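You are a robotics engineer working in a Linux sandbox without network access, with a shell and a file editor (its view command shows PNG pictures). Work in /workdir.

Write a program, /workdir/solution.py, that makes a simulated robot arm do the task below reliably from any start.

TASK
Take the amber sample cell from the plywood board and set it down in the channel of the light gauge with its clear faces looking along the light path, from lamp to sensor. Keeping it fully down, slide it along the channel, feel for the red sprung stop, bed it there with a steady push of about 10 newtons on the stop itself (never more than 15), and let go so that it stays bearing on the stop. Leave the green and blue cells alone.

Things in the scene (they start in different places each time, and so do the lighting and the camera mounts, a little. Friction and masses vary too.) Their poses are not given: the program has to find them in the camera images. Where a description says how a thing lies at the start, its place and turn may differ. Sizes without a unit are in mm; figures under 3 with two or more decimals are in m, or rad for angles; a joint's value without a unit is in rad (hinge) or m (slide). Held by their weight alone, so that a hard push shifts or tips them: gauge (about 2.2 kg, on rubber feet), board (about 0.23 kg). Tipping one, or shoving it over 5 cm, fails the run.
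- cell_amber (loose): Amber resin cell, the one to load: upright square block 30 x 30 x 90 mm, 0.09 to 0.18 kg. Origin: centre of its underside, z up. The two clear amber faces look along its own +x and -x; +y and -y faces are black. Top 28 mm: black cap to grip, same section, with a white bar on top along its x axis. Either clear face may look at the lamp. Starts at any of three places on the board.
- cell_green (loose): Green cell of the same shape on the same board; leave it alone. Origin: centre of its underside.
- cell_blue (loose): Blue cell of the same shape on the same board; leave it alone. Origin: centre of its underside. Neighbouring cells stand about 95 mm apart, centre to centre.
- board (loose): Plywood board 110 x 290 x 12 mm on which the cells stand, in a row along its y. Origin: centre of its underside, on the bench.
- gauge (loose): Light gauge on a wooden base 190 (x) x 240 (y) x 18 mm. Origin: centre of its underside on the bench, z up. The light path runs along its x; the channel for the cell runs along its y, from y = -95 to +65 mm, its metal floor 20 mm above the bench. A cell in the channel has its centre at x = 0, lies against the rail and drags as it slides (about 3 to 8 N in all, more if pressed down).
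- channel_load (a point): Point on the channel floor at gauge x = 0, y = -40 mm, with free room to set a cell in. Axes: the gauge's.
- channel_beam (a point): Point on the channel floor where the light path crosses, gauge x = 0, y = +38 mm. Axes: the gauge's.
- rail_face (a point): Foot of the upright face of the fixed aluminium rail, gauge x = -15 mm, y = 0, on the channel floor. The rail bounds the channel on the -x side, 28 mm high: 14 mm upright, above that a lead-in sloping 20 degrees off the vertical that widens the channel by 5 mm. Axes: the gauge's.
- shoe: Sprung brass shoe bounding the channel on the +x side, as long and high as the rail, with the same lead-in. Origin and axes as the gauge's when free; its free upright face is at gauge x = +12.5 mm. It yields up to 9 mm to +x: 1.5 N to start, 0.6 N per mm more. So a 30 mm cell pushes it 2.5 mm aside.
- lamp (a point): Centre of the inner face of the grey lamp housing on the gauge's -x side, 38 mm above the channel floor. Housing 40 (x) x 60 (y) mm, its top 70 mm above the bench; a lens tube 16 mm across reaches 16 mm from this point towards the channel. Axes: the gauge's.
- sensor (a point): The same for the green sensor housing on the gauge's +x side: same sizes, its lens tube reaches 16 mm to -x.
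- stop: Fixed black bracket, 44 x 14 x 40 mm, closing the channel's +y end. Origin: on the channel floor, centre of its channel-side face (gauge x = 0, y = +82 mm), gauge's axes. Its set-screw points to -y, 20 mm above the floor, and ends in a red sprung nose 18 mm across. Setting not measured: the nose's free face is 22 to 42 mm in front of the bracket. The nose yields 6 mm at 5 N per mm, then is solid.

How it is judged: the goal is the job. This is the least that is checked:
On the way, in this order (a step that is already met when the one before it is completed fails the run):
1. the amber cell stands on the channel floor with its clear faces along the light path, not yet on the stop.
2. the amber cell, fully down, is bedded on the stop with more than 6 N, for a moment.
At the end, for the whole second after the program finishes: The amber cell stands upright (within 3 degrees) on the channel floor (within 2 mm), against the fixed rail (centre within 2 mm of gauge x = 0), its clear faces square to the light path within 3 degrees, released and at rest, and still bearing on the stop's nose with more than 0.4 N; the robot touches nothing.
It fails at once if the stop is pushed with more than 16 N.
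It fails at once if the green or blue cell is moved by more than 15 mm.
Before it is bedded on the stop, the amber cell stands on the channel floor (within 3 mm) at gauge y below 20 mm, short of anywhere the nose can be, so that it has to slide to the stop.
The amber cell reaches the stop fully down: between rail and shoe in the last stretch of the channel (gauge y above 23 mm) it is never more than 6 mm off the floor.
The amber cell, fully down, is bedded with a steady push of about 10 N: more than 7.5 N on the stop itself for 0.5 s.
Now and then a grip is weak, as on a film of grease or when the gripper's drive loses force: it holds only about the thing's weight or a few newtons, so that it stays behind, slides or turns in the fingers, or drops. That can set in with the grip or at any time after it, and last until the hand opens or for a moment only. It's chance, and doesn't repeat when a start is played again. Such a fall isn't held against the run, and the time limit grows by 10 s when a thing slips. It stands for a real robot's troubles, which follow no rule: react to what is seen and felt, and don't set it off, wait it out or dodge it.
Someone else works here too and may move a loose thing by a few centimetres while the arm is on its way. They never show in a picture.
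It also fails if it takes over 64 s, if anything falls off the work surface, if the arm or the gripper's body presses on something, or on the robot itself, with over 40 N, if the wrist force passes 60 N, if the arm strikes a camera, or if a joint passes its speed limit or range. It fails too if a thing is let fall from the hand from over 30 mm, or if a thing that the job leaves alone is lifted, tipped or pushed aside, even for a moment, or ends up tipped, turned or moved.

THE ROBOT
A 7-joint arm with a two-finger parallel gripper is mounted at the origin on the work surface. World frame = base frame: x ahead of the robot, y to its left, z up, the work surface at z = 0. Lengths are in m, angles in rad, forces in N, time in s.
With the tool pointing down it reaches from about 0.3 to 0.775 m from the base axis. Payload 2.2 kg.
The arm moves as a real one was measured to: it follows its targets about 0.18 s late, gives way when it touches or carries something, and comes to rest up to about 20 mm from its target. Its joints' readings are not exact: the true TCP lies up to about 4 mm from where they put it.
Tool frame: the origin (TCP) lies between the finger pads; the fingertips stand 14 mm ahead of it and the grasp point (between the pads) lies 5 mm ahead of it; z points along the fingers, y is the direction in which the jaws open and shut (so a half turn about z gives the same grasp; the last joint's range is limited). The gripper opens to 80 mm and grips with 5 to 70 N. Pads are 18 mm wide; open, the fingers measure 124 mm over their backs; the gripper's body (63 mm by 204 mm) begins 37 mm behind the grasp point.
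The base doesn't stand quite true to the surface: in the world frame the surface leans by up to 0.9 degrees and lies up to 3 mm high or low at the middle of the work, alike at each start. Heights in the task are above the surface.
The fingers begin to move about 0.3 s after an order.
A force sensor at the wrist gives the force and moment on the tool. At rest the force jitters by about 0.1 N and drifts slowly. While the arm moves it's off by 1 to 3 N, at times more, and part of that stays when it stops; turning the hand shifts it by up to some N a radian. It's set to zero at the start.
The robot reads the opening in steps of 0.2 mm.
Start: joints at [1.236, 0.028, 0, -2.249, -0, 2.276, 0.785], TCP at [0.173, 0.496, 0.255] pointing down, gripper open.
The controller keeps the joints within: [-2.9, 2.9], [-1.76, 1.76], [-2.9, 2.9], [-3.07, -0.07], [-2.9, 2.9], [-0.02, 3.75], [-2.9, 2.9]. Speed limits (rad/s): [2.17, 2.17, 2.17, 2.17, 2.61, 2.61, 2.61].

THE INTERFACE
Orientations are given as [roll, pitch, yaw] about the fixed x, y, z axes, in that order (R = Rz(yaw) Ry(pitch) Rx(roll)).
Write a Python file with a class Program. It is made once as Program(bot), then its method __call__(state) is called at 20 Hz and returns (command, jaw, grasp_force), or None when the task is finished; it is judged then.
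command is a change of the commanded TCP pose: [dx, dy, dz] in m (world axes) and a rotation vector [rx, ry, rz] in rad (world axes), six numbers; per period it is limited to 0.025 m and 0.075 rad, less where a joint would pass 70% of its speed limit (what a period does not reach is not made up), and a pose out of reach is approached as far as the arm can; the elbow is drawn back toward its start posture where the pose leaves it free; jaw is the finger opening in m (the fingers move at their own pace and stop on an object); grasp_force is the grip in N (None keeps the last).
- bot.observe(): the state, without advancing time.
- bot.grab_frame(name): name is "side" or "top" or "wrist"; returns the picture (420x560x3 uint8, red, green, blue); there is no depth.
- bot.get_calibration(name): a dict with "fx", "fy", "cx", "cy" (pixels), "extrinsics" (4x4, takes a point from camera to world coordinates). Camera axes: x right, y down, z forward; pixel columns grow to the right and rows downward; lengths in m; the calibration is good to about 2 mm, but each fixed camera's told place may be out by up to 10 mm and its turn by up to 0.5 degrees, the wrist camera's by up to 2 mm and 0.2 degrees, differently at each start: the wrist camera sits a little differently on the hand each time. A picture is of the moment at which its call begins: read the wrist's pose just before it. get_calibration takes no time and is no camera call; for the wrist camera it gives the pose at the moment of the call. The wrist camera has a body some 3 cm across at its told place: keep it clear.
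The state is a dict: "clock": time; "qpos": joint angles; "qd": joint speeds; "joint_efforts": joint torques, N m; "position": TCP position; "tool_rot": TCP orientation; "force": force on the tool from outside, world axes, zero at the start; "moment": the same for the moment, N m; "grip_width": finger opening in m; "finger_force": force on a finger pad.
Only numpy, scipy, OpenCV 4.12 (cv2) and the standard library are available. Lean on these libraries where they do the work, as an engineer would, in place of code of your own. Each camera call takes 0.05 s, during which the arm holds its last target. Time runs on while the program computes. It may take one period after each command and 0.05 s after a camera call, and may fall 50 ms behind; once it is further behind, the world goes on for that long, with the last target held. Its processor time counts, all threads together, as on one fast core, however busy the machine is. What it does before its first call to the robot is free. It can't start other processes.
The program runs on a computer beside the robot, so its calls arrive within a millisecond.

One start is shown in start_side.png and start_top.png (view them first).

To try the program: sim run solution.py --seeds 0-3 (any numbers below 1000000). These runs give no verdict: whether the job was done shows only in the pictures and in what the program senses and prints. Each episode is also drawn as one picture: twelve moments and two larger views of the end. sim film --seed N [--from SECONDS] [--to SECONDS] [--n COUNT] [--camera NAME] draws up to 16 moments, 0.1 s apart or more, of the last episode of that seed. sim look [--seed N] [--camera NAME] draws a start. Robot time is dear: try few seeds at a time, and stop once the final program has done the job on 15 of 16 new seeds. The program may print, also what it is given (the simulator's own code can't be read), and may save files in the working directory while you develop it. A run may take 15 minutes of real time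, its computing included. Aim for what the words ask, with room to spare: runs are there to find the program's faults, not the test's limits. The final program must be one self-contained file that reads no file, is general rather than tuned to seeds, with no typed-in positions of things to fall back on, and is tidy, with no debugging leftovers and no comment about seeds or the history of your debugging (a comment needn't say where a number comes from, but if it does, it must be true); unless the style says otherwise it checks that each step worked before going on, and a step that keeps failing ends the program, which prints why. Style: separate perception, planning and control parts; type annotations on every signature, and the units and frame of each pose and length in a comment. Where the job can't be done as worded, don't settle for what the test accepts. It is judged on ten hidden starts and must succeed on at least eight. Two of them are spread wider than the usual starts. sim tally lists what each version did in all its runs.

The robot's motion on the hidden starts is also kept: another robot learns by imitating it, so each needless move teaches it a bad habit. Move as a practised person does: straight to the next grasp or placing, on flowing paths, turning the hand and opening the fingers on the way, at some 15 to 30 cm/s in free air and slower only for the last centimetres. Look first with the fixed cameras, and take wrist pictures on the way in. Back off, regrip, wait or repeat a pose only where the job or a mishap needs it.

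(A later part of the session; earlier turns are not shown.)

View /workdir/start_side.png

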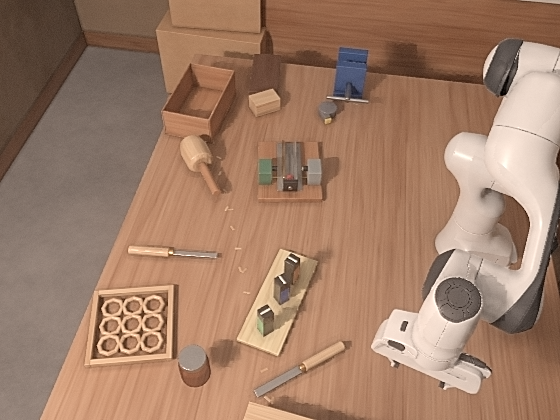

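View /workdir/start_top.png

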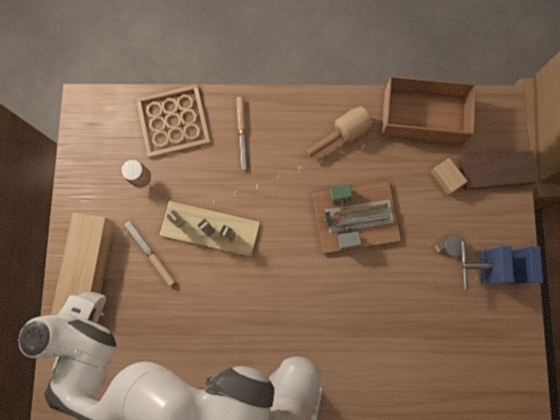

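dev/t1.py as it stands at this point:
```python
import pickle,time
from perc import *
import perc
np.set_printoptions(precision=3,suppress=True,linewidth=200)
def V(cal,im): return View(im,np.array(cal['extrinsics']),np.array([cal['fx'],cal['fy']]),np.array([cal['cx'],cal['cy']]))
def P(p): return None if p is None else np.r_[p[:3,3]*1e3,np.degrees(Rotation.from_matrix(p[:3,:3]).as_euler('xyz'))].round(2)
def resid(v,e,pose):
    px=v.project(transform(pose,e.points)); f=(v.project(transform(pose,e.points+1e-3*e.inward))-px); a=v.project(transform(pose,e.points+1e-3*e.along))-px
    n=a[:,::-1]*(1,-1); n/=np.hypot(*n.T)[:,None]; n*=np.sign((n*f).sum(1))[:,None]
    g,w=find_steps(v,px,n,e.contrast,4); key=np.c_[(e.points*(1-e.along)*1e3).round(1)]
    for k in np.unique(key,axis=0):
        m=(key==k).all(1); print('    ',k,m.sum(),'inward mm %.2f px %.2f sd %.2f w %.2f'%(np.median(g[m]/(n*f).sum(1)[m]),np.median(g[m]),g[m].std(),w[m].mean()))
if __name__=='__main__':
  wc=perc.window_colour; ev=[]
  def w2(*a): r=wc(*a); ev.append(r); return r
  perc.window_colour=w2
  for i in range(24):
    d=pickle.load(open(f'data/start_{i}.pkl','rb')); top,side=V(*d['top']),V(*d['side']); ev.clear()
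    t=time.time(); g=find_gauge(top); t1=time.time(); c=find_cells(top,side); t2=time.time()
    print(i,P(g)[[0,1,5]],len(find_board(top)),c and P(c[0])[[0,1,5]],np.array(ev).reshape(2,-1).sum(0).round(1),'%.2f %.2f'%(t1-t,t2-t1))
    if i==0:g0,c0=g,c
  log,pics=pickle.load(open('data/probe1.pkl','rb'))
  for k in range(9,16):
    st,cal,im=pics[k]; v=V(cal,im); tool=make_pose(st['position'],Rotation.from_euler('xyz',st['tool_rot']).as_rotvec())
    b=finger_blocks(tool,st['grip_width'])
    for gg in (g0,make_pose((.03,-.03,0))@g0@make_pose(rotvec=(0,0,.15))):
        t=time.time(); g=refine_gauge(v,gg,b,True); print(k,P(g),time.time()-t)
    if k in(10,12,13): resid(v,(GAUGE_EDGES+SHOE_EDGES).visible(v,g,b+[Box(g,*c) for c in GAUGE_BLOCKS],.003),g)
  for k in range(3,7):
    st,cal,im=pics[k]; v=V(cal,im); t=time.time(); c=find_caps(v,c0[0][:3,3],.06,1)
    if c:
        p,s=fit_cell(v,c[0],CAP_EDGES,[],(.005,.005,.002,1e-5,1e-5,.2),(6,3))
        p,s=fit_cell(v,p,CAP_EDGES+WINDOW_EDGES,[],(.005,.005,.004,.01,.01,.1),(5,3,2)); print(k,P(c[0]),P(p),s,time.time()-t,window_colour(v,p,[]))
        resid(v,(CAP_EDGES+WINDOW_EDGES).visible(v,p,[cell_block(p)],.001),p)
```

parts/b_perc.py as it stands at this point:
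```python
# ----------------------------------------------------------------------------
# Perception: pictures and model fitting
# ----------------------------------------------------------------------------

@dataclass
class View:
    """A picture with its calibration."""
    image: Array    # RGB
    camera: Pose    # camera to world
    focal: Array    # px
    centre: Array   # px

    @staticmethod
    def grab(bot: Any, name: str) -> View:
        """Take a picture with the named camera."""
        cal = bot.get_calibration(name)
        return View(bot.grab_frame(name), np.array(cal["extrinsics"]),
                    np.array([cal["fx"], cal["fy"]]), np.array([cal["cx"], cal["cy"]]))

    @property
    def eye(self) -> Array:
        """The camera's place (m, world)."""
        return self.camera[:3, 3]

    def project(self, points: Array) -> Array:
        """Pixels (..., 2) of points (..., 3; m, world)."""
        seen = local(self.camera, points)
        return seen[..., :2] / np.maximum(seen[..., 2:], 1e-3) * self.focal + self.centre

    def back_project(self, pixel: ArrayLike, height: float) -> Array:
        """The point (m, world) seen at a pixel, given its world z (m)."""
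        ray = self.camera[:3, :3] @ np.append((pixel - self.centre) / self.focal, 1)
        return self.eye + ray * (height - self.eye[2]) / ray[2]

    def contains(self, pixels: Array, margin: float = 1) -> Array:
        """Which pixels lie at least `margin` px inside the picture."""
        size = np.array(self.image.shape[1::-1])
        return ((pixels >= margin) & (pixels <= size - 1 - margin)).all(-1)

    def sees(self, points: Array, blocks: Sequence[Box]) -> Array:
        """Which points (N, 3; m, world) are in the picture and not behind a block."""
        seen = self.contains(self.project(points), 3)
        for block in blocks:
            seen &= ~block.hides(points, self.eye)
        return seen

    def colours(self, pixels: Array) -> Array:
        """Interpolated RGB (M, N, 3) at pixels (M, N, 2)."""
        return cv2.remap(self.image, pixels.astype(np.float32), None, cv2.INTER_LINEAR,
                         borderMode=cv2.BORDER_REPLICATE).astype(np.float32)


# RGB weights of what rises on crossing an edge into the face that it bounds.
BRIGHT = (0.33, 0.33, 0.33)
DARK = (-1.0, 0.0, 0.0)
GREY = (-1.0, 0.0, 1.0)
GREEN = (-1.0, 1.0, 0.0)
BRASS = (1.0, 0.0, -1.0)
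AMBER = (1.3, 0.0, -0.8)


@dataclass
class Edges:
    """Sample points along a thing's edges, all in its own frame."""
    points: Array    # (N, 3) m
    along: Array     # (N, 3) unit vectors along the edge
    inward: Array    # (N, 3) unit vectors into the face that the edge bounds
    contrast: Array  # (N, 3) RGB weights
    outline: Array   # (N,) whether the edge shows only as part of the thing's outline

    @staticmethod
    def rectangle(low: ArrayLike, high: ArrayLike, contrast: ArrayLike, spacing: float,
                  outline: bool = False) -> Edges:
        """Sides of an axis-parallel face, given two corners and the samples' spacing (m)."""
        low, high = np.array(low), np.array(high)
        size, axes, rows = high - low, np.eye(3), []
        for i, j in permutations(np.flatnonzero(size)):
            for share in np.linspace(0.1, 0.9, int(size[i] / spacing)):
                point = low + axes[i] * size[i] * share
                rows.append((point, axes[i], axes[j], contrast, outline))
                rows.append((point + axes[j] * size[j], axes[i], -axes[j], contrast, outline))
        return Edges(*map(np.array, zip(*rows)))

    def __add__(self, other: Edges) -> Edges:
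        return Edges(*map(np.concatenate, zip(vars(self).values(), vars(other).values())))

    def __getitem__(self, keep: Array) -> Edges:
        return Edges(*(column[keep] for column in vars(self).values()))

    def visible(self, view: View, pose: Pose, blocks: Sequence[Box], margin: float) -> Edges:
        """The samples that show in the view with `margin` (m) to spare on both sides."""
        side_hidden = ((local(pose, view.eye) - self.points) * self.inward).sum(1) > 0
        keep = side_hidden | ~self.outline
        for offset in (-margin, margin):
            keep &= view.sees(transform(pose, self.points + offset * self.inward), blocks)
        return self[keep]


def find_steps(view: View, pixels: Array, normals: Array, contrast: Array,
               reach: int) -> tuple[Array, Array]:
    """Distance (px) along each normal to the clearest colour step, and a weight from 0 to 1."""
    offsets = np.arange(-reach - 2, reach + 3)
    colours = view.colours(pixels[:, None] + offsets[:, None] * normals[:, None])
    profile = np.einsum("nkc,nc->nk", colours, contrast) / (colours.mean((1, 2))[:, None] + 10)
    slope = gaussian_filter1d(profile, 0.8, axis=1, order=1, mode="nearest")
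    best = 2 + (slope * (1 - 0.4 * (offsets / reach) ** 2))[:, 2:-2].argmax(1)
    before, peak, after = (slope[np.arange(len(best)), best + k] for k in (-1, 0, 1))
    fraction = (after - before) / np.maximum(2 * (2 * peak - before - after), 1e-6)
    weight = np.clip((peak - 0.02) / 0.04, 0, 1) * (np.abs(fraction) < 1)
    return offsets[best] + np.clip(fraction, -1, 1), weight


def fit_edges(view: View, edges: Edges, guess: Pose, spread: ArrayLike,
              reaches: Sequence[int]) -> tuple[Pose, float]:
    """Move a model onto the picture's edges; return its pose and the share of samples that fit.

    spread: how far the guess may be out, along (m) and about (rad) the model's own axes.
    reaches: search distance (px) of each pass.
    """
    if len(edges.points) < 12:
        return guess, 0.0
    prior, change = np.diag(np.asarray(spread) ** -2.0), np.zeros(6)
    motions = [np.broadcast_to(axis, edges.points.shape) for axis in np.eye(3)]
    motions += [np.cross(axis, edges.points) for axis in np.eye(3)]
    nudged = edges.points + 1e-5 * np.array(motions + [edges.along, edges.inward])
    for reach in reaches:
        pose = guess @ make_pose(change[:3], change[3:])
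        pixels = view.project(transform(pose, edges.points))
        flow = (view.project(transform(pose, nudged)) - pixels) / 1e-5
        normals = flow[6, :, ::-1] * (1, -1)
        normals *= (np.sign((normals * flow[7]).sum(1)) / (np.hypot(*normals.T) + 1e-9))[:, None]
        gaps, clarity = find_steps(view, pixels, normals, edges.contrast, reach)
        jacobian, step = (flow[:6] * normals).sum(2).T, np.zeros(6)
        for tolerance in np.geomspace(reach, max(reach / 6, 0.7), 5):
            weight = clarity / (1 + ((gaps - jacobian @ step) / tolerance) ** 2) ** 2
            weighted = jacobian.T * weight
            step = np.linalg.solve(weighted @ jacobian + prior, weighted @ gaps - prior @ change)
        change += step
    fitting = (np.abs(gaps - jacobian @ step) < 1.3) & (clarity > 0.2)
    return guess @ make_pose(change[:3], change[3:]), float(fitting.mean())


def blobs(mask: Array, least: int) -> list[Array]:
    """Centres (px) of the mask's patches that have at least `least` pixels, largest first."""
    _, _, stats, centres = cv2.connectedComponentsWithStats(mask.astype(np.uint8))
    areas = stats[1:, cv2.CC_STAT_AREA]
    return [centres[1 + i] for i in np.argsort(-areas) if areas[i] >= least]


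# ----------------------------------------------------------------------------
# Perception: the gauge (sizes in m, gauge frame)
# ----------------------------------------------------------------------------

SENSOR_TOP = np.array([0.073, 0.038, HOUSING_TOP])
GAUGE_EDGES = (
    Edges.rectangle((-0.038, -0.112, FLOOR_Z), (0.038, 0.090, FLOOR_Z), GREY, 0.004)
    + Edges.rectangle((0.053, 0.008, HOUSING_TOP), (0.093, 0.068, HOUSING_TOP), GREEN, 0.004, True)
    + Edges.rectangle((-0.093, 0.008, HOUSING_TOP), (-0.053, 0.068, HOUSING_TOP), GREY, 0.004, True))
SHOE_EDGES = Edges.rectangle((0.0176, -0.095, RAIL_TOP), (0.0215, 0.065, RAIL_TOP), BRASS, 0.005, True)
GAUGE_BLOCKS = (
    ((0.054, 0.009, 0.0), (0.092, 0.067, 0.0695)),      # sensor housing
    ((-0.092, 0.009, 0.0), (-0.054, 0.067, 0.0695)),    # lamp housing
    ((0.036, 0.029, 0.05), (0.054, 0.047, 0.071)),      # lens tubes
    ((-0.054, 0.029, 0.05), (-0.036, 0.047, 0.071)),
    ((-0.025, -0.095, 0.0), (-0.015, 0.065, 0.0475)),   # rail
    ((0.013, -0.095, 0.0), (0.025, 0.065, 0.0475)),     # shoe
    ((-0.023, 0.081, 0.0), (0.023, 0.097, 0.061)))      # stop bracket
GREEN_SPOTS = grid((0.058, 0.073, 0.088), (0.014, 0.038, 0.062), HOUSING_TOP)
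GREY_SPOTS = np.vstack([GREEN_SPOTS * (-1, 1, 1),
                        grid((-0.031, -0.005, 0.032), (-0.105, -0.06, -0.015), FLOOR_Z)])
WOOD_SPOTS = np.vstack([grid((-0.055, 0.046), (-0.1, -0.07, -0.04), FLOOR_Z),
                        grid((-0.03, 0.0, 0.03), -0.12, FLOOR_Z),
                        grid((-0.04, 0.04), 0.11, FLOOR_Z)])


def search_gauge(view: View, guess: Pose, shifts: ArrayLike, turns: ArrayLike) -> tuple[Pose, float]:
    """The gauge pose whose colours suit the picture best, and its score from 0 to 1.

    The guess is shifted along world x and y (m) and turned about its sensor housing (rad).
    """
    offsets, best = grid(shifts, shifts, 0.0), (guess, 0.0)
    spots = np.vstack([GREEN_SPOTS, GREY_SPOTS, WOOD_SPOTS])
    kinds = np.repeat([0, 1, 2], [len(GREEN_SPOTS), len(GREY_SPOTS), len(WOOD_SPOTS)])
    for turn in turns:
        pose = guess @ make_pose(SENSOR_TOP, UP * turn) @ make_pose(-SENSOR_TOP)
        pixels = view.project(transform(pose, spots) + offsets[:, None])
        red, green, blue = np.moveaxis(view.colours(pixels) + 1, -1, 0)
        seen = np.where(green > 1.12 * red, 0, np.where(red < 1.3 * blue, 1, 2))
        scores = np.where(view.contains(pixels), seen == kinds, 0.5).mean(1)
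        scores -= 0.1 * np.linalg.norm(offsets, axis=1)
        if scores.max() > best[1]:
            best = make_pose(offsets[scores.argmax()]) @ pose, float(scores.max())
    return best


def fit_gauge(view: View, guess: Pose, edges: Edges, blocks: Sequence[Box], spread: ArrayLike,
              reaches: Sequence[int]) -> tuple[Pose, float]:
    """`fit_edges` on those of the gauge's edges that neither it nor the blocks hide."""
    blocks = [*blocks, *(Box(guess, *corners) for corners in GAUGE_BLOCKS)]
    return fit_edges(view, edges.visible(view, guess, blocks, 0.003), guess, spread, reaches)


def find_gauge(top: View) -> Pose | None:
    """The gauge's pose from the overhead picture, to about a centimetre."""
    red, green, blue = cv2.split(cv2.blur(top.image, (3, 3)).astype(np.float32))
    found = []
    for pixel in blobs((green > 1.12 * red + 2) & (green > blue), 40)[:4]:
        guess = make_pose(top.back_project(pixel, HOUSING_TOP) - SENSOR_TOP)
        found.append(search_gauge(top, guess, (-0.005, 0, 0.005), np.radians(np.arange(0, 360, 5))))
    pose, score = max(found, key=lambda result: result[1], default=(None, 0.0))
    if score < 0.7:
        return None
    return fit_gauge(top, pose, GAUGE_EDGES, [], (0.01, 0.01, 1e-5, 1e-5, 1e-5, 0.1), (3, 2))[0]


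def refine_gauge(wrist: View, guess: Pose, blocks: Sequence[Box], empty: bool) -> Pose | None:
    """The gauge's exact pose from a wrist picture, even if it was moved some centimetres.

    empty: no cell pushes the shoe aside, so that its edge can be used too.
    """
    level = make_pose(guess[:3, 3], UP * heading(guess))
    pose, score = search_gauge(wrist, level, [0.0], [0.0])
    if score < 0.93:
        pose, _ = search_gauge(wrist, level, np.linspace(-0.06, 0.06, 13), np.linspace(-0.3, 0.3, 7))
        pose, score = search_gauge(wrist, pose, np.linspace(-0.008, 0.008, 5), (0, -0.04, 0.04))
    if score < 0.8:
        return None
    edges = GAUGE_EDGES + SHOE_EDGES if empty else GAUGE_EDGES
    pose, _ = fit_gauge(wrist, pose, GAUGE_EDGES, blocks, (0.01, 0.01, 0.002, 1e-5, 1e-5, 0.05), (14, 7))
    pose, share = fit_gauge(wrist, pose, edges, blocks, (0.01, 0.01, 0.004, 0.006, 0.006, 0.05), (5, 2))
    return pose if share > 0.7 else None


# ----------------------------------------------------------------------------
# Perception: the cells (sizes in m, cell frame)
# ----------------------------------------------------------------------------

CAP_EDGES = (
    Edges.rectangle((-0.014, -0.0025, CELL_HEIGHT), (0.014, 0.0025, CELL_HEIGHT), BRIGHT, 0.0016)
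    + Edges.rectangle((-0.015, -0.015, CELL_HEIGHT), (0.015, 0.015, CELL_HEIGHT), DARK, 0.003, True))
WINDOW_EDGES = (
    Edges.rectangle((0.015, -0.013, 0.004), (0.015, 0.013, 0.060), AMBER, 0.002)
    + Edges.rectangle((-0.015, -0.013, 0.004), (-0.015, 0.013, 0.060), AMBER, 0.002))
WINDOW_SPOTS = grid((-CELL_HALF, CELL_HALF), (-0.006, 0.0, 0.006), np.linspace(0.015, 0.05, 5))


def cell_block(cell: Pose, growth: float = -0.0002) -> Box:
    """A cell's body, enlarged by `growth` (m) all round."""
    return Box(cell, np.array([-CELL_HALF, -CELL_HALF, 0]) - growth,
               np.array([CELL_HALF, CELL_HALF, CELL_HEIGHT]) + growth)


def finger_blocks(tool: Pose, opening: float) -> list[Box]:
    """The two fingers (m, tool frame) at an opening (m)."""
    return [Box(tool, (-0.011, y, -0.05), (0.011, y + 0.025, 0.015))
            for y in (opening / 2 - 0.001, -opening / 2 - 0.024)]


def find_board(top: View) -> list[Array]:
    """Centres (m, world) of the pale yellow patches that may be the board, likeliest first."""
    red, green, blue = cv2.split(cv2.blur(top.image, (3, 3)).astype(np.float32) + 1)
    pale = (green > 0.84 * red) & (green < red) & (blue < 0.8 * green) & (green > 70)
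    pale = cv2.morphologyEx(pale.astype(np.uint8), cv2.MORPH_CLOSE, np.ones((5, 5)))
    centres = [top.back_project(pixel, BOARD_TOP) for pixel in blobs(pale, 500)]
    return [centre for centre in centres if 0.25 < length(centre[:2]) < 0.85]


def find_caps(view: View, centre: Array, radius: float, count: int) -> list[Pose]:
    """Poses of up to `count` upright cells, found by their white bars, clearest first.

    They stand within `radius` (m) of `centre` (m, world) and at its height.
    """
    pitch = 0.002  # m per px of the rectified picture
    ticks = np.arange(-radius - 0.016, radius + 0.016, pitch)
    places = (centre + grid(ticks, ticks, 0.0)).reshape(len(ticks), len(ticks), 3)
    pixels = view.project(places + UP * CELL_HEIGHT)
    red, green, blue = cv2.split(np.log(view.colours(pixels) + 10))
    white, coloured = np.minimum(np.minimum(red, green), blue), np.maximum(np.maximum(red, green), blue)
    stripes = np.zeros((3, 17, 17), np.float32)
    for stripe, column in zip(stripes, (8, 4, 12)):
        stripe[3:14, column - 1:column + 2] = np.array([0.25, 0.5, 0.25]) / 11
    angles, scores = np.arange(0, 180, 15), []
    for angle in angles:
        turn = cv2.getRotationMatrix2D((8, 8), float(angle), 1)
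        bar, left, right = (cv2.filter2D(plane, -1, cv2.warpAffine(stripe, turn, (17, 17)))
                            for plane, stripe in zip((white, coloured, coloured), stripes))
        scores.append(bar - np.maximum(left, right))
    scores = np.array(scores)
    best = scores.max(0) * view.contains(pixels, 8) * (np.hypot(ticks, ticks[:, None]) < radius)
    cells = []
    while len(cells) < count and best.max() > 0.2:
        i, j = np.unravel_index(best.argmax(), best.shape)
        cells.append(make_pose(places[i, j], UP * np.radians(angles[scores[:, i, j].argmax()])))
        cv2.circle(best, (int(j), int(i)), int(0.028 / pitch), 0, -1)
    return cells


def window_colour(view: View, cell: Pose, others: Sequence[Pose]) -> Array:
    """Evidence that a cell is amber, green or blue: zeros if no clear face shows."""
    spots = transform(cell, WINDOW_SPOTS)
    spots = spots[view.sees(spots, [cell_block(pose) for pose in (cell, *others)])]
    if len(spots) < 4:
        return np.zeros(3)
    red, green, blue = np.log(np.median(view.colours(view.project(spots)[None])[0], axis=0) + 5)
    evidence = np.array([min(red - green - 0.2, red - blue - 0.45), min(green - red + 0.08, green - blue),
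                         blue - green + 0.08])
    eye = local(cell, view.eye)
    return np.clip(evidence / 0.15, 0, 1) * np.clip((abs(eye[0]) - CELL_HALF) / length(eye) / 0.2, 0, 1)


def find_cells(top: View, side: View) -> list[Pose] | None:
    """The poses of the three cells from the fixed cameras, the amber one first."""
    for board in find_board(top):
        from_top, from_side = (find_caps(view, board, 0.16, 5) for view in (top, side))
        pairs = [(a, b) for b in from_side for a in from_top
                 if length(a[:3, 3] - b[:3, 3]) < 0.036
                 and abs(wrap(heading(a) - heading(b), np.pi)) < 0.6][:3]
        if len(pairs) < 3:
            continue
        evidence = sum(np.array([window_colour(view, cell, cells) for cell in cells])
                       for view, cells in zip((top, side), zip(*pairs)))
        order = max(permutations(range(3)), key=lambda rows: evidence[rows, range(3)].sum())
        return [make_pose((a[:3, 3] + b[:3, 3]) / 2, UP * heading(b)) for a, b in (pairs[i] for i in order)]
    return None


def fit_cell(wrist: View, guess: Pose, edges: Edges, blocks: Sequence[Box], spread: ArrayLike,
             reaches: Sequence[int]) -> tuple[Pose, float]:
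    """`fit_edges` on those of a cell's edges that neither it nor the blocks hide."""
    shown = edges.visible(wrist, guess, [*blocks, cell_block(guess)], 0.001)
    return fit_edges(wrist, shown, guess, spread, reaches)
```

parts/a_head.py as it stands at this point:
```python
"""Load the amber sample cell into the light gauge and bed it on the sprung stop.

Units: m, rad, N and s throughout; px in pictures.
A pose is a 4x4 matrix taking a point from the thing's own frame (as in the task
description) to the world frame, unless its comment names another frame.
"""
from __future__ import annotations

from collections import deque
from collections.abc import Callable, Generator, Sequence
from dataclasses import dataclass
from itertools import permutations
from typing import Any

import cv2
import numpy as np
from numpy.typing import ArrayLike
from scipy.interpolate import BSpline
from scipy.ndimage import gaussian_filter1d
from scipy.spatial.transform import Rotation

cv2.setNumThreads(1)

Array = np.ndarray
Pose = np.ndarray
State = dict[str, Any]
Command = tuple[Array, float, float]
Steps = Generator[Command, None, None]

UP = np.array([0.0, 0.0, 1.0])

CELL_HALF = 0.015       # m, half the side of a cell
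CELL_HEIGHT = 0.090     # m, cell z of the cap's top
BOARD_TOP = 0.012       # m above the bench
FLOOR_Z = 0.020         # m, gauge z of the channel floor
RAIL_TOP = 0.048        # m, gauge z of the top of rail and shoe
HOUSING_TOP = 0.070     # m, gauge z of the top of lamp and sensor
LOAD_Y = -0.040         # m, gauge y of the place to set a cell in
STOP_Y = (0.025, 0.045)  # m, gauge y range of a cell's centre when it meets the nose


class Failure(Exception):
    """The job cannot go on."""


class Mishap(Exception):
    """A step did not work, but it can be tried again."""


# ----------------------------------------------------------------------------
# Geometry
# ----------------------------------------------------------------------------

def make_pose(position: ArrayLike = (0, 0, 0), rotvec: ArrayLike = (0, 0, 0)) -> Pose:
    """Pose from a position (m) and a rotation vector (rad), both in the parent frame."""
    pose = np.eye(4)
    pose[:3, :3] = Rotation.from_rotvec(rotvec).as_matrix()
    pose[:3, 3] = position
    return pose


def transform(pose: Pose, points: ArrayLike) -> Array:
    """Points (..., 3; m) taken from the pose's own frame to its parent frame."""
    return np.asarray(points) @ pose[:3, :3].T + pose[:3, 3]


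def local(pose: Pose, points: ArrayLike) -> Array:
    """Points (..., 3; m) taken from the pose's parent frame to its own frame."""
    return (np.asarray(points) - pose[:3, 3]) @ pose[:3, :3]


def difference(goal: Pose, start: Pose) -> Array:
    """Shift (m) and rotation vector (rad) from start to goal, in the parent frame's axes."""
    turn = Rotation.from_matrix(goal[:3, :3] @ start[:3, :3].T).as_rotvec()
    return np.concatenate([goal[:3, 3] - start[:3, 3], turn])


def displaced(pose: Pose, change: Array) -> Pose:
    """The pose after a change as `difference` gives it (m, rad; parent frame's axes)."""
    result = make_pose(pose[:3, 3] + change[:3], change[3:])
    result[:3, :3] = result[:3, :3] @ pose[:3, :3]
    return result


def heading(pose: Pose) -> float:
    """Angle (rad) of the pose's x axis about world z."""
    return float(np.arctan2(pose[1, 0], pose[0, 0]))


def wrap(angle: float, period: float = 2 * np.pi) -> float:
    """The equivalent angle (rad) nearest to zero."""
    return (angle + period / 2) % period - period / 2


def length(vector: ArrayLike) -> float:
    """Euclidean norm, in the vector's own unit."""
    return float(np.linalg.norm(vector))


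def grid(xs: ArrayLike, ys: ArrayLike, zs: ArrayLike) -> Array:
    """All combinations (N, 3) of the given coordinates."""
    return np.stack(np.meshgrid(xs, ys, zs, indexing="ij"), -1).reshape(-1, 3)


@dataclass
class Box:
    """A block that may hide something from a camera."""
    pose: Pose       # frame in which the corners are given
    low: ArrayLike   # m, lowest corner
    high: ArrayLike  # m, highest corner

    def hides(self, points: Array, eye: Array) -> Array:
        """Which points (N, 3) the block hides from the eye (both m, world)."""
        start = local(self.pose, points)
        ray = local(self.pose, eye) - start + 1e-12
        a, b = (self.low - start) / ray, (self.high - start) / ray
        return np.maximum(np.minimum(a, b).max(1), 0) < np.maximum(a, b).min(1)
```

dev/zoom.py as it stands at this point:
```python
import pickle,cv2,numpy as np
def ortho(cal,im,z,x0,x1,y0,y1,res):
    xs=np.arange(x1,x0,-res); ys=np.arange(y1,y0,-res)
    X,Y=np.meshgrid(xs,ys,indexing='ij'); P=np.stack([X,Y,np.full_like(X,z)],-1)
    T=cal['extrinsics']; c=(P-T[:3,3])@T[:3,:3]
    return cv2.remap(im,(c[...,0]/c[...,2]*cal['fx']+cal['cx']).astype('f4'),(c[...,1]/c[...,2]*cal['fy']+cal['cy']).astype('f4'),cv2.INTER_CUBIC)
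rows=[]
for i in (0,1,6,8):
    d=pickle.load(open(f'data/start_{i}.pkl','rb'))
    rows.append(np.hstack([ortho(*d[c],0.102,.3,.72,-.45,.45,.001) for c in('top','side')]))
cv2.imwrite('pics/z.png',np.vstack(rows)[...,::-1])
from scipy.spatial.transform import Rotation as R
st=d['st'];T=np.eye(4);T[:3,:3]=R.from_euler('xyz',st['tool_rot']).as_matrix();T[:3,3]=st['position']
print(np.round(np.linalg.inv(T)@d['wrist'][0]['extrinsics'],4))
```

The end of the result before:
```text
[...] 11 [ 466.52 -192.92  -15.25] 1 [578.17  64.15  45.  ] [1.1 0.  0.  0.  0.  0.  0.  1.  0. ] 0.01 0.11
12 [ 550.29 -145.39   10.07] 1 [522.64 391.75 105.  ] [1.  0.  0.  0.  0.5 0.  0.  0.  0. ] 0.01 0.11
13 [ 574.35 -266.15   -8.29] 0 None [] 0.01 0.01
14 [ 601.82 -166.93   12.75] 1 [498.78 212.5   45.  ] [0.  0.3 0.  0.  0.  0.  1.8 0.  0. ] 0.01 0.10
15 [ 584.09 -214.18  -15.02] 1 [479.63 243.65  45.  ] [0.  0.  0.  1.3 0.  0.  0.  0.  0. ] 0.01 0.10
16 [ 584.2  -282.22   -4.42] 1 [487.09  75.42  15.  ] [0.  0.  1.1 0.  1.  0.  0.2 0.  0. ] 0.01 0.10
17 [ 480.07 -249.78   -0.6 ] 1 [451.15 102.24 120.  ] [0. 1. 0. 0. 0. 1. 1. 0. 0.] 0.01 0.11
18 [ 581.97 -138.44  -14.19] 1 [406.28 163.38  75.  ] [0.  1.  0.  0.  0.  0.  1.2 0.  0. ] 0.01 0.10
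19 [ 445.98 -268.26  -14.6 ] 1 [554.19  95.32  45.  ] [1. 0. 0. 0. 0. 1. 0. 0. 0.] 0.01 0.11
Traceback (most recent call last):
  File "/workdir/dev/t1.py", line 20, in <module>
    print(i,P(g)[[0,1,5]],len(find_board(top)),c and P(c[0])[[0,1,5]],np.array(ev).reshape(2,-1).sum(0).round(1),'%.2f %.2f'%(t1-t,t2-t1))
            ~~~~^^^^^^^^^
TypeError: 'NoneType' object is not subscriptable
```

```bash
cd /workdir; cat > dev/t2.py <<'E'
from t1 import *
np.set_printoptions(precision=2,suppress=True,linewidth=220,floatmode='fixed',sign=' ')
def ch(c): c=np.median(c.reshape(-1,3),0); return np.array([np.log(c[0]/c[1]),np.log(c[1]/c[2])])
for i in range(24):
    d=pickle.load(open(f'data/start_{i}.pkl','rb')); top,side,w=V(*d['top']),V(*d['side']),V(*d['wrist'])
    s=lambda v,p:v.colours(v.project(p)[None])
    B=grid(np.linspace(.3,.75,12),np.linspace(-.4,.4,20),0)
    g=find_gauge(top); c=find_caps(side,np.array([.53,.18,.012]),.25,3); cc=np.mean([x[:3,3] for x in c],0)
    red, green, blue = cv2.split(cv2.blur(top.image, (3, 3)).astype(np.float32))
    sc=[search_gauge(top, make_pose(top.back_project(p, HOUSING_TOP) - SENSOR_TOP), (-0.005, 0, 0.005), np.radians(np.arange(0, 360, 5))) for p in blobs((green > 1.12 * red + 2) & (green > blue), 40)]
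    g=sc[0][0]
    print(i,'bench',ch(s(top,B)),'board',ch(s(top,cc+grid((-.03,0,.03),(-.05,-.04,.04,.05),0))),'green',ch(s(top,transform(g,GREEN_SPOTS))),'grey',ch(s(top,transform(g,GREY_SPOTS))),'wood',ch(s(top,transform(g,WOOD_SPOTS))),'| side',ch(s(side,B)),'| wr',ch(w.image[150:300]),ch(w.image[405:418,110:140]),[round(x[1],2) for x in sc])
E
python3 dev/t2.py; sim look --seed 20 --camera top
```

View /workdir/pics/look_2.png

```text
0 bench [ 0.29  0.30] board [ 0.16  0.24] green [-0.14  0.24] grey [ 0.06  0.10] wood [ 0.35  0.29] | side [ 0.32  0.29] | wr [ 0.22  0.21] [ 0.01  0.01] [0.82]
1 bench [ 0.27  0.31] board [ 0.10  0.27] green [-0.15  0.26] grey [ 0.07  0.13] wood [ 0.30  0.27] | side [ 0.30  0.28] | wr [ 0.20  0.20] [ 0.02  0.01] [0.76]
2 bench [ 0.30  0.33] board [ 0.17  0.28] green [-0.03  0.27] grey [ 0.08  0.11] wood [ 0.35  0.36] | side [ 0.34  0.30] | wr [ 0.21  0.20] [ 0.00  0.01] [0.74]
3 bench [ 0.28  0.29] board [ 0.15  0.25] green [-0.13  0.23] grey [ 0.08  0.10] wood [ 0.27  0.28] | side [ 0.32  0.28] | wr [ 0.21  0.21] [ 0.01  0.01] [0.87]
4 bench [ 0.28  0.30] board [ 0.16  0.29] green [-0.06  0.27] grey [ 0.11  0.09] wood [ 0.34  0.30] | side [ 0.32  0.28] | wr [ 0.20  0.19] [ 0.01  0.01] [0.74]
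5 bench [ 0.29  0.27] board [ 0.16  0.23] green [-0.17  0.24] grey [ 0.07  0.08] wood [ 0.31  0.30] | side [ 0.33  0.25] | wr [ 0.22  0.18] [ 0.01  0.01] [0.87]
6 bench [ 0.30  0.30] board [ 0.18  0.26] green [-0.06  0.26] grey [ 0.10  0.14] wood [ 0.36  0.33] | side [ 0.35  0.31] | wr [ 0.22  0.20] [ 0.12  0.09] [0.71]
7 bench [ 0.29  0.27] board [ 0.19  0.22] green [-0.09  0.22] grey [ 0.08  0.09] wood [ 0.33  0.31] | side [ 0.31  0.28] | wr [ 0.23  0.20] [ 0.00  0.02] [0.82]
8 bench [ 0.27  0.33] board [ 0.16  0.26] green [-0.10  0.22] grey [ 0.04  0.09] wood [ 0.31  0.31] | side [ 0.31  0.29] | wr [ 0.20  0.21] [ 0.02  0.03] [0.87]
9 bench [ 0.28  0.31] board [ 0.15  0.27] green [-0.11  0.26] grey [ 0.11  0.11] wood [ 0.35  0.33] | side [ 0.31  0.29] | wr [ 0.19  0.20] [ 0.01  0.01] [0.74]
10 bench [ 0.28  0.28] board [ 0.17  0.24] green [-0.06  0.21] grey [ 0.10  0.09] wood [ 0.35  0.26] | side [ 0.31  0.27] | wr [ 0.21  0.21] [ 0.01  0.03] [0.79]
11 bench [ 0.28  0.34] board [ 0.20  0.30] green [-0.06  0.24] grey [ 0.10  0.10] wood [ 0.36  0.36] | side [ 0.32  0.30] | wr [ 0.21  0.23] [ 0.01  0.01] [0.76]
12 bench [ 0.27  0.30] board [ 0.13  0.25] green [-0.11  0.26] grey [ 0.13  0.13] wood [ 0.39  0.36] | side [ 0.28  0.28] | wr [ 0.19  0.21] [ 0.00  0.01] [0.79]
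13 bench [ 0.26  0.31] board [ 0.16  0.21] green [-0.12  0.28] grey [ 0.06  0.09] wood [ 0.33  0.30] | side [ 0.29  0.29] | wr [ 0.20  0.21] [ 0.01  0.01] [0.82]
14 bench [ 0.31  0.32] board [ 0.17  0.21] green [-0.07  0.24] grey [ 0.10  0.10] wood [ 0.35  0.31] | side [ 0.34  0.29] | wr [ 0.22  0.22] [ 0.01  0.02] [0.76]
15 bench [ 0.27  0.30] board [ 0.16  0.23] green [-0.05  0.21] grey [ 0.07  0.10] wood [ 0.33  0.28] | side [ 0.28  0.28] | wr [ 0.20  0.22] [ 0.01  0.01] [0.76]
16 bench [ 0.27  0.27] board [ 0.14  0.24] green [-0.17  0.24] grey [ 0.07  0.09] wood [ 0.32  0.28] | side [ 0.30  0.27] | wr [ 0.20  0.19] [-0.01  0.01] [0.76]
17 bench [ 0.26  0.29] board [ 0.15  0.23] green [-0.08  0.21] grey [ 0.06  0.07] wood [ 0.32  0.27] | side [ 0.30  0.27] | wr [ 0.20  0.20] [ 0.02  0.02] [0.82]
18 bench [ 0.24  0.31] board [ 0.18  0.26] green [-0.05  0.24] grey [ 0.06  0.08] wood [ 0.32  0.33] | side [ 0.27  0.30] | wr [ 0.17  0.22] [ 0.00  0.01] [0.79]
19 bench [ 0.28  0.28] board [ 0.16  0.27] green [-0.10  0.23] grey [ 0.08  0.09] wood [ 0.32  0.31] | side [ 0.30  0.27] | wr [ 0.20  0.20] [ 0.00  0.01] [0.89]
picture: /workdir/pics/look_2.png
Traceback (most recent call last):
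  File "/workdir/dev/t2.py", line 11, in <module>
    g=sc[0][0]
      ~~^^^
IndexError: list index out of range
```

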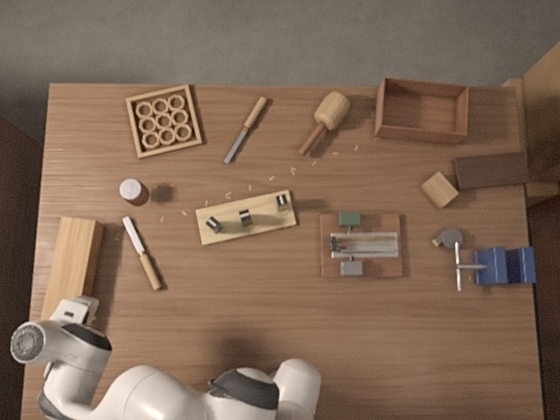

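```bash
cd /workdir; cat > dev/ed.py <<'E'
import re
def sub(path,old,new):
    s=open(path).read(); assert s.count(old)==1,(s.count(old),old); open(path,'w').write(s.replace(old,new))
def func(path,name,new,indent=''):
    s=open(path).read()
    m=re.search(r'^%sdef %s\(.*?(?=^%s[^\s)]|^\S|\Z)'%(indent,name,indent),s,re.S|re.M); assert m,name
    tail=re.search(r'\n*\Z',m.group()).group()
    open(path,'w').write(s[:m.start()]+(new.strip('\n')+tail if new else '')+s[m.end():])
E
cat > /tmp/e.py <<'E'
import sys; sys.path.insert(0,'dev')
from ed import *
p='parts/b_perc.py'
func(p,'find_board','')
func(p,'find_caps','''
def find_caps(view: View, centre: Array, extent: ArrayLike, count: int) -> list[Pose]:
    """Poses of up to `count` upright cells, found by their white bars, clearest first.

    They stand at the height of `centre` (m, world), within `extent` (m, world x and y) of it.
    """
    pitch = 0.002  # m per px of the rectified picture
    size = np.ceil(2 * np.array(extent) / pitch).astype(int)
    origin, corners = centre - np.append(extent, 0), grid((0, size[0]), (0, size[1]), 0)
    pixels = view.project(origin + corners * pitch + UP * CELL_HEIGHT)
    warp = cv2.getPerspectiveTransform(np.float32(pixels), np.float32(corners[:, :2]))
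    plan = cv2.warpPerspective(view.image, warp, size.tolist(), borderValue=(255, 0, 0))
    red, green, blue = cv2.split(plan)
    white, bright = (cv2.log(np.float32(pick(pick(red, green), blue)) + 10) for pick in (cv2.min, cv2.max))
    ridges = np.argwhere(white - cv2.blur(bright, (11, 11)) > 0.05)[:30000, ::-1]
    if not len(ridges):
        return []
    stripes = grid(np.linspace(-0.011, 0.011, 7), (0, -0.009, 0.009), 0) / pitch
    angles, scores, background = np.radians(np.arange(0, 180, 10)), [], np.median(bright[::4, ::4])
    for angle in angles:
        spots = np.float32(ridges[:, None] + transform(make_pose(rotvec=UP * angle), stripes)[:, :2])
        bar, left, right = (cv2.remap(plane, spots[:, k::3], None, cv2.INTER_LINEAR,
                                      borderMode=cv2.BORDER_REPLICATE).mean(1)
                            for k, plane in enumerate((white, bright, bright)))
        flank = np.maximum(left, right)
        scores.append((bar + background - 2 * flank) * (bar - flank > 0.15))
    best, turns, cells = np.max(scores, 0), angles[np.argmax(scores, 0)], []
    while len(cells) < count and best.max() > 0.5:
        i = best.argmax()
        cells.append(make_pose(origin + np.append(ridges[i], 0) * pitch, UP * turns[i]))
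        best[np.hypot(*(ridges - ridges[i]).T) * pitch < 0.028] = 0
    return cells
''')
func(p,'find_cells','''
def find_cells(top: View, side: View) -> list[Pose] | None:
    """The poses of the three cells from the fixed cameras, the amber one first."""
    from_top, from_side = (find_caps(view, REACH_CENTRE + UP * BOARD_TOP, REACH_EXTENT, 6)
                           for view in (top, side))
    pairs = []
    for cell in from_side:
        pairs += [(twin, cell) for twin in from_top if length(twin[:3, 3] - cell[:3, 3]) < 0.04
                  and abs(wrap(heading(twin) - heading(cell), np.pi)) < 0.6][:1]
    if len(pairs) < 3:
        return None
    evidence = sum(np.array([window_colour(view, cell, cells) for cell in cells])
                   for view, cells in zip((top, side), zip(*pairs[:3])))
    order = max(permutations(range(3)), key=lambda rows: evidence[rows, range(3)].sum())
    return [make_pose((a[:3, 3] + b[:3, 3]) / 2, UP * heading(b)) for a, b in (pairs[i] for i in order)]
''')
func(p,'blobs','''
def blobs(mask: Array, least: int) -> list[Array]:
    """Centres (px) of the mask's patches that have at least `least` pixels, largest first."""
    _, _, stats, centres = cv2.connectedComponentsWithStats(mask.astype(np.uint8))
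    areas = stats[1:, cv2.CC_STAT_AREA]
    return [centres[1 + i] for i in np.argsort(-areas) if areas[i] >= least]


def is_green(colours: Array) -> Array:
    """Which RGB values (..., 3) are green."""
    red, green, blue = np.moveaxis(np.float32(colours) + 5, -1, 0)
    return (green * green > 1.23 * red * blue) & (green > 0.97 * red)


def warmth(colours: Array) -> Array:
    """Log ratio of red to blue in RGB values (..., 3): high for wood, low for metal."""
    return np.log((colours[..., 0] + 5.0) / (colours[..., 2] + 5.0))
''')
sub(p,'''        red, green, blue = np.moveaxis(view.colours(pixels) + 1, -1, 0)
        seen = np.where(green > 1.12 * red, 0, np.where(red < 1.3 * blue, 1, 2))
''','''        colours = view.colours(pixels)
        seen = np.where(is_green(colours), 0, np.where(warmth(colours) < 0.6 * wood, 1, 2))
''')
sub(p,'''    for turn in turns:
        pose = guess''','''    wood = np.percentile(warmth(view.image[::10, ::10]), 70)
    for turn in turns:
        pose = guess''')
sub(p,'''    red, green, blue = cv2.split(cv2.blur(top.image, (3, 3)).astype(np.float32))
    found = []
    for pixel in blobs((green > 1.12 * red + 2) & (green > blue), 40)[:4]:''','''    found = []
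    for pixel in blobs(is_green(cv2.blur(top.image, (3, 3))), 40)[:6]:''')
sub('parts/a_head.py','''
CELL_HALF =''','''REACH_CENTRE = np.array([0.52, 0.0, 0.0])  # m, world: middle of the bench within the arm's reach
REACH_EXTENT = (0.29, 0.58)                # m, its half sizes along world x and y

CELL_HALF =''')
sub('dev/t1.py','len(find_board(top)),','')
E
python3 /tmp/e.py; cat parts/a_head.py parts/b_perc.py > dev/perc.py; python3 dev/t1.py
```

```text
0 [ 515.96 -253.88  -16.72] [587. 181.  40.] [0.7 0.  0.  0.  0.  1.3 0.  1.  0. ] 0.01 0.02
1 [ 592.55 -240.04   15.65] [586. 164. 140.] [0.  0.5 0.  1.  0.  0.  0.  0.  1. ] 0.01 0.02
2 [ 533.7  -178.46  -13.47] [654. 193.  40.] [1.  0.  0.  0.  0.  0.1 0.  1.1 0. ] 0.01 0.02
3 [ 585.67 -256.57    3.06] [589. 341. 150.] [0.  0.  0.  0.  0.  1.2 1.  0.  0. ] 0.01 0.02
4 [ 637.86 -140.35   -9.9 ] [420.  81.  90.] [1. 0. 0. 0. 1. 0. 0. 0. 0.] 0.01 0.01
5 [ 518.53 -113.25   -7.8 ] [538. 358.  80.] [0.  0.  0.9 0.  0.  0.  1.6 0.  0. ] 0.01 0.02
6 [ 629.87 -147.28   -4.09] [481. 223.  10.] [0.5 0.  0.  0.  1.  0.  0.  0.  0.7] 0.01 0.02
7 [ 609.78 -276.59   -9.35] [592. 181. 160.] [0.  0.  0.  1.1 0.  0.  0.  0.8 0. ] 0.01 0.02
8 [ 481.6  -188.49    9.9 ] [478. 228. 160.] [0.  0.  0.  0.6 0.  0.  0.  0.  1. ] 0.01 0.02
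9 [ 601.73 -201.34    9.1 ] [640.  61. 160.] [1.8 0.  0.  0.  0.5 0.  0.  0.  0. ] 0.01 0.01
10 [ 563.51 -245.1   -11.88] [612. 275. 150.] [0.  0.7 0.  0.9 0.  0.  0.  0.  0.8] 0.01 0.01
11 [ 466.5  -192.98  -15.32] [578.  63.  40.] [1.2 0.  0.  0.  0.  0.  0.  1.  0. ] 0.01 0.02
12 [ 549.94 -145.34   10.08] [523. 391. 100.] [1.1 0.  0.  0.  0.  0.1 0.  0.6 0. ] 0.01 0.02
13 [ 574.53 -265.97   -8.52] [656. 131. 160.] [0.  0.  0.1 1.4 0.  0.  0.  1.  0. ] 0.01 0.02
14 [ 601.85 -166.98   12.76] [500. 214.  50.] [0.  0.  0.  0.  0.  0.  1.8 0.  0. ] 0.01 0.02
15 [ 584.02 -214.34  -15.11] [480. 243.  50.] [0.  0.  0.  1.5 0.  0.  0.  0.  0. ] 0.01 0.02
16 [ 584.28 -282.49   -4.24] [489.  76.  20.] [0.2 0.  0.  0.  0.  1.1 0.  1.  0. ] 0.01 0.02
17 [ 480.14 -250.19   -0.59] [451. 102. 120.] [0.  1.1 0.  1.  0.  0.  0.  0.  1. ] 0.01 0.02
18 [ 581.82 -138.38  -14.19] [407. 164.  70.] [0.  1.  0.  0.  0.  0.  1.1 0.  0. ] 0.01 0.02
19 [ 445.91 -267.57  -14.45] [555.  95.  50.] [0.  0.  0.  0.9 0.  0.  0.  0.  1. ] 0.01 0.02
20 [ 427.05 -240.      1.19] [555.   3.  20.] [0.1 0.  0.  0.  1.  0.  0.  0.  1. ] 0.01 0.02
21 [ 624.59 -173.62  -14.25] [413. 232. 130.] [0. 0. 0. 0. 0. 1. 1. 0. 0.] 0.01 0.02
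22 [ 582.58 -120.91    5.49] [510. 229.  90.] [1.2 0.  0.  0.  0.  0.  0.  0.4 0. ] 0.01 0.02
23 [ 620.49 -235.62  -13.8 ] [558. 186.  60.] [0.  1.  0.  1.3 0.  0.  0.  0.  1.6] 0.01 0.02
9 None 0.006346940994262695
9 None 0.005089998245239258
10 [ 507.67 -260.5    -1.08   -0.47   -0.21  -18.29] 0.009609222412109375
10 [ 507.72 -260.44   -0.99   -0.46   -0.22  -18.32] 0.009203910827636719
     [-93.   0.  70.] 15 inward mm 0.05 px 0.06 sd 0.20 w 1.00
     [-38.   0.  20.] 3 inward mm -0.31 px -0.38 sd 0.12 w 1.00
     [  -0. -112.   20.] 11 inward mm -0.30 px -0.37 sd 0.27 w 1.00
     [-0.  8. 70.] 20 inward mm 0.01 px 0.01 sd 0.22 w 1.00
     [ 0. 90. 20.] 3 inward mm -0.10 px -0.15 sd 0.14 w 0.97
     [17.6 -0.  48. ] 32 inward mm -1.24 px -1.94 sd 0.38 w 0.84
     [38.  0. 20.] 41 inward mm -0.05 px -0.08 sd 0.23 w 0.94
     [53.  0. 70.] 10 inward mm 0.49 px 0.99 sd 0.08 w 0.97
     [93.  0. 70.] 12 inward mm 0.19 px 0.45 sd 0.26 w 1.00
11 [ 509.01 -260.47   -2.71    0.14   -0.17  -18.42] 0.009720563888549805
11 [ 509.01 -260.48   -2.82    0.11   -0.18  -18.41] 0.010230779647827148
12 [ 509.16 -260.19   -3.12    0.13   -0.17  -18.45] 0.01071619987487793
12 [ 509.18 -260.18   -3.02    0.19   -0.2   -18.45] 0.010118246078491211
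     [  -0. -112.   20.] 19 inward mm 0.09 px 0.12 sd 0.25 w 0.87
     [ 0. 68. 70.] 20 inward mm 0.05 px 0.10 sd 0.15 w 0.98
     [ 0. 90. 20.] 3 inward mm -1.26 px -1.80 sd 0.17 w 0.79
     [17.6  0.  48. ] 32 inward mm -0.65 px -0.99 sd 0.27 w 1.00
     [38. -0. 20.] 42 inward mm -0.12 px -0.18 sd 0.31 w 0.91
     [53.  0. 70.] 10 inward mm 0.80 px 1.50 sd 0.23 w 1.00
     [93.  0. 70.] 15 inward mm -0.11 px -0.23 sd 0.51 w 1.00
13 [ 509.99 -259.07   -2.41    0.42   -0.35  -18.44] 0.010742664337158203
13 [ 509.98 -259.06   -2.44    0.37   -0.33  -18.44] 0.010581016540527344
     [-93.   0.  70.] 1 inward mm 0.08 px 0.10 sd 0.00 w 1.00
     [  -0. -112.   20.] 19 inward mm 0.11 px 0.18 sd 0.30 w 0.97
     [ 0. 68. 70.] 20 inward mm 0.07 px 0.13 sd 0.18 w 0.96
     [ 0. 90. 20.] 3 inward mm -1.10 px -1.97 sd 0.28 w 0.70
     [17.6  0.  48. ] 32 inward mm -0.26 px -0.50 sd 0.33 w 1.00
     [38. -0. 20.] 41 inward mm -0.11 px -0.21 sd 0.32 w 0.85
     [53.  0. 70.] 10 inward mm 0.98 px 2.48 sd 0.31 w 0.89
     [93.  0. 70.] 15 inward mm -0.14 px -0.45 sd 0.53 w 1.00
14 [ 511.52 -256.17    1.      0.2     0.56  -18.26] 0.010015010833740234
14 [ 511.54 -256.24    1.05    0.22    0.59  -18.33] 0.009435892105102539
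15 None 0.006047725677490234
15 None 0.005133867263793945
Traceback (most recent call last):
  File "/workdir/dev/t1.py", line 30, in <module>
    st,cal,im=pics[k]; v=V(cal,im); t=time.time(); c=find_caps(v,c0[0][:3,3],.06,1)
                                                     ~~~~~~~~~^^^^^^^^^^^^^^^^^^^^^
  File "/workdir/dev/perc.py", line 398, in find_caps
    origin, corners = centre - np.append(extent, 0), grid((0, size[0]), (0, size[1]), 0)
                      ~~~~~~~^~~~~~~~~~~~~~~~~~~~~~
ValueError: operands could not be broadcast together with shapes (3,) (2,)
```

```bash
cd /workdir; sed -i 's/c0\[0\]\[:3,3\],.06,1/c0[0][:3,3],(.05,.05),1/' dev/t1.py; python3 dev/t1.py | sed -n '/^15 None/,$p'; cat > dev/t3.py <<'E'
from t1 import *
from scipy.optimize import least_squares
log,pics=pickle.load(open('data/probe1.pkl','rb'))
def model(q):
    a,y0,y1,h0,h1,hy,s=q
    return (Edges.rectangle((-a,y0,.02),(a,y1,.02),GREY,(y1-y0)/50.5 if 0 else .0041)+Edges.rectangle((h0,.038-hy,.069),(h1,.038+hy,.069),GREEN,.0047,True)+Edges.rectangle((-h1,.038-hy,.069),(-h0,.038+hy,.069),GREY,.0047,True)
     +Edges.rectangle((s,-.095,.048),(s+.004,.065,.048),BRASS,.0051,True)+Edges.rectangle((-.095,-.12,.018),(.095,.12,.018),(2,-1.3,0),.0071,True))
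q=np.array([.038,-.112,.091,.0538,.093,.03,.0172]); g=make_pose((.509,-.26,-.003),UP*np.radians(-18.4))
vs=[V(*pics[k][1:]) for k in range(10,15)]; bs=[finger_blocks(make_pose(st['position'],Rotation.from_euler('xyz',st['tool_rot']).as_rotvec()),st['grip_width']) for st,_,_ in pics[10:15]]
gs=[refine_gauge(v,g,b,True) for v,b in zip(vs,bs)]
for it in range(3):
    m=model(q); D=np.array([(model(q+1e-6*e).points-m.points)/1e-6 for e in np.eye(7)]); obs=[]
    for v,b,g in zip(vs,bs,gs):
        e=m.visible(v,g,b+[Box(g,*c) for c in GAUGE_BLOCKS[2:]]+[Box(g,(.056,.01,0),(.091,.066,.068)),Box(g,(-.091,.01,0),(-.056,.066,.068))],.002); idx=[np.flatnonzero((m.points==p).all(1))[0] for p in e.points]
        px=v.project(transform(g,e.points)); f=(v.project(transform(g,e.points+1e-3*e.inward))-px); a=v.project(transform(g,e.points+1e-3*e.along))-px
        n=a[:,::-1]*(1,-1); n/=np.hypot(*n.T)[:,None]; n*=np.sign((n*f).sum(1))[:,None]
        d,w=find_steps(v,px,n,e.contrast,4); obs.append((idx,px+n*d[:,None],n,w))
    def r(x):
        pts=m.points+np.tensordot(x[:7],D,1)
        return np.concatenate([((v.project(transform(g@make_pose(*x[7+6*i:13+6*i].reshape(2,3)),pts[o[0]]))-o[1])*o[2]).sum(1)*o[3] for i,(v,g,o) in enumerate(zip(vs,gs,obs))])
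    s=least_squares(r,np.zeros(37),loss='cauchy',f_scale=.5,x_scale=1e-3); x=s.x; q=q+x[:7]; gs=[g@make_pose(*x[7+6*i:13+6*i].reshape(2,3)) for i,g in enumerate(gs)]
    print(q*1e3,np.median(abs(s.fun)))
for g in gs: print(P(g))
E
python3 dev/t3.py; python3 -c "
import pickle,cv2
l,p=pickle.load(open('data/probe1.pkl','rb')); cv2.imwrite('pics/z.png',cv2.resize(p[6][2][170:370,270:440,::-1],None,fx=5,fy=5,interpolation=cv2.INTER_CUBIC))"
```

View /workdir/pics/z.png

```text
15 None 0.0056378841400146484
15 None 0.004784822463989258
4 [585. 171.  12.   0.   0.  30.] [585.28 168.61   8.9   -0.23  -0.99  32.26] 0.9857142857142858 0.004364728927612305 [0.734 0.    0.   ]
     [-15.  -0.  90.] 10 inward mm -0.11 px -0.20 sd 0.41 w 1.00
     [-14.  -0.  90.] 3 inward mm 0.25 px 0.45 sd 0.17 w 1.00
     [ -0. -15.  90.] 10 inward mm -0.19 px -0.42 sd 0.38 w 1.00
     [ 0.  -2.5 90. ] 17 inward mm -0.06 px -0.13 sd 0.42 w 1.00
     [-0.   2.5 90. ] 17 inward mm -0.26 px -0.56 sd 0.43 w 1.00
     [14. -0. 90.] 3 inward mm -0.00 px -0.01 sd 0.05 w 1.00
     [ 15. -13.   0.] 27 inward mm 0.14 px 0.21 sd 0.09 w 1.00
     [15.  0.  4.] 13 inward mm -2.54 px -1.08 sd 0.23 w 1.00
     [15. -0. 60.] 13 inward mm -0.56 px -0.38 sd 0.32 w 1.00
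     [15. 13.  0.] 27 inward mm 0.10 px 0.17 sd 0.05 w 1.00
5 [585. 171.  12.   0.   0.  30.] [583.49 167.71   8.38  -0.62  -0.02  33.19] 0.9071428571428571 0.004238605499267578 [0.784 0.    0.   ]
     [-15.  -0.  90.] 10 inward mm 0.10 px 0.17 sd 0.44 w 1.00
     [-14.  -0.  90.] 3 inward mm 0.11 px 0.19 sd 0.05 w 1.00
     [ -0. -15.  90.] 10 inward mm -0.33 px -0.73 sd 0.15 w 1.00
     [ 0.  -2.5 90. ] 17 inward mm -0.03 px -0.06 sd 0.13 w 1.00
     [-0.   2.5 90. ] 17 inward mm -0.28 px -0.63 sd 0.11 w 1.00
     [14. -0. 90.] 3 inward mm 0.21 px 0.44 sd 0.24 w 1.00
     [ 15. -13.   0.] 27 inward mm 0.09 px 0.14 sd 0.15 w 1.00
     [15.  0.  4.] 13 inward mm -7.88 px -3.73 sd 0.31 w 0.62
     [15. -0. 60.] 13 inward mm 0.02 px 0.01 sd 0.14 w 1.00
     [15. 13.  0.] 27 inward mm 0.05 px 0.09 sd 0.05 w 1.00
6 [585. 171.  12.   0.   0.  30.] [583.42 168.21   9.57  -0.58  -0.34  33.41] 0.9214285714285714 0.004908323287963867 [0.843 0.    0.   ]
     [-15.  -0.  90.] 10 inward mm 0.10 px 0.20 sd 0.31 w 1.00
     [-14.  -0.  90.] 3 inward mm 0.07 px 0.14 sd 0.06 w 1.00
     [ -0. -15.  90.] 10 inward mm -0.24 px -0.68 sd 0.17 w 1.00
     [ 0.  -2.5 90. ] 17 inward mm -0.03 px -0.08 sd 0.13 w 1.00
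     [-0.   2.5 90. ] 17 inward mm -0.32 px -0.88 sd 0.15 w 1.00
     [14. -0. 90.] 3 inward mm 0.24 px 0.59 sd 0.18 w 1.00
     [ 15. -13.   0.] 27 inward mm 0.03 px 0.05 sd 0.16 w 1.00
     [15.  0.  4.] 13 inward mm -7.73 px -5.00 sd 0.27 w 0.00
     [15. -0. 60.] 13 inward mm -0.04 px -0.05 sd 0.14 w 1.00
     [15. 13.  0.] 27 inward mm 0.03 px 0.06 sd 0.05 w 1.00
[  37.916 -111.33    90.559   53.408   92.794   29.321   16.971] 0.20484882275284827
[  37.87  -111.316   90.545   53.349   92.734   29.373   16.893] 0.19313287255715977
[  37.853 -111.299   90.51    53.386   92.7     29.335   16.897] 0.1832587640605871
[ 507.85 -260.69    0.27   -0.21   -0.38  -18.33]
[ 509.28 -260.38   -1.56   -0.36   -0.07  -18.34]
[ 509.46 -260.16   -1.66   -0.23    0.    -18.32]
[ 510.32 -258.92   -1.41   -0.21    0.03  -18.17]
[ 510.87 -257.94   -1.26   -0.17    0.05  -18.1 ]
```

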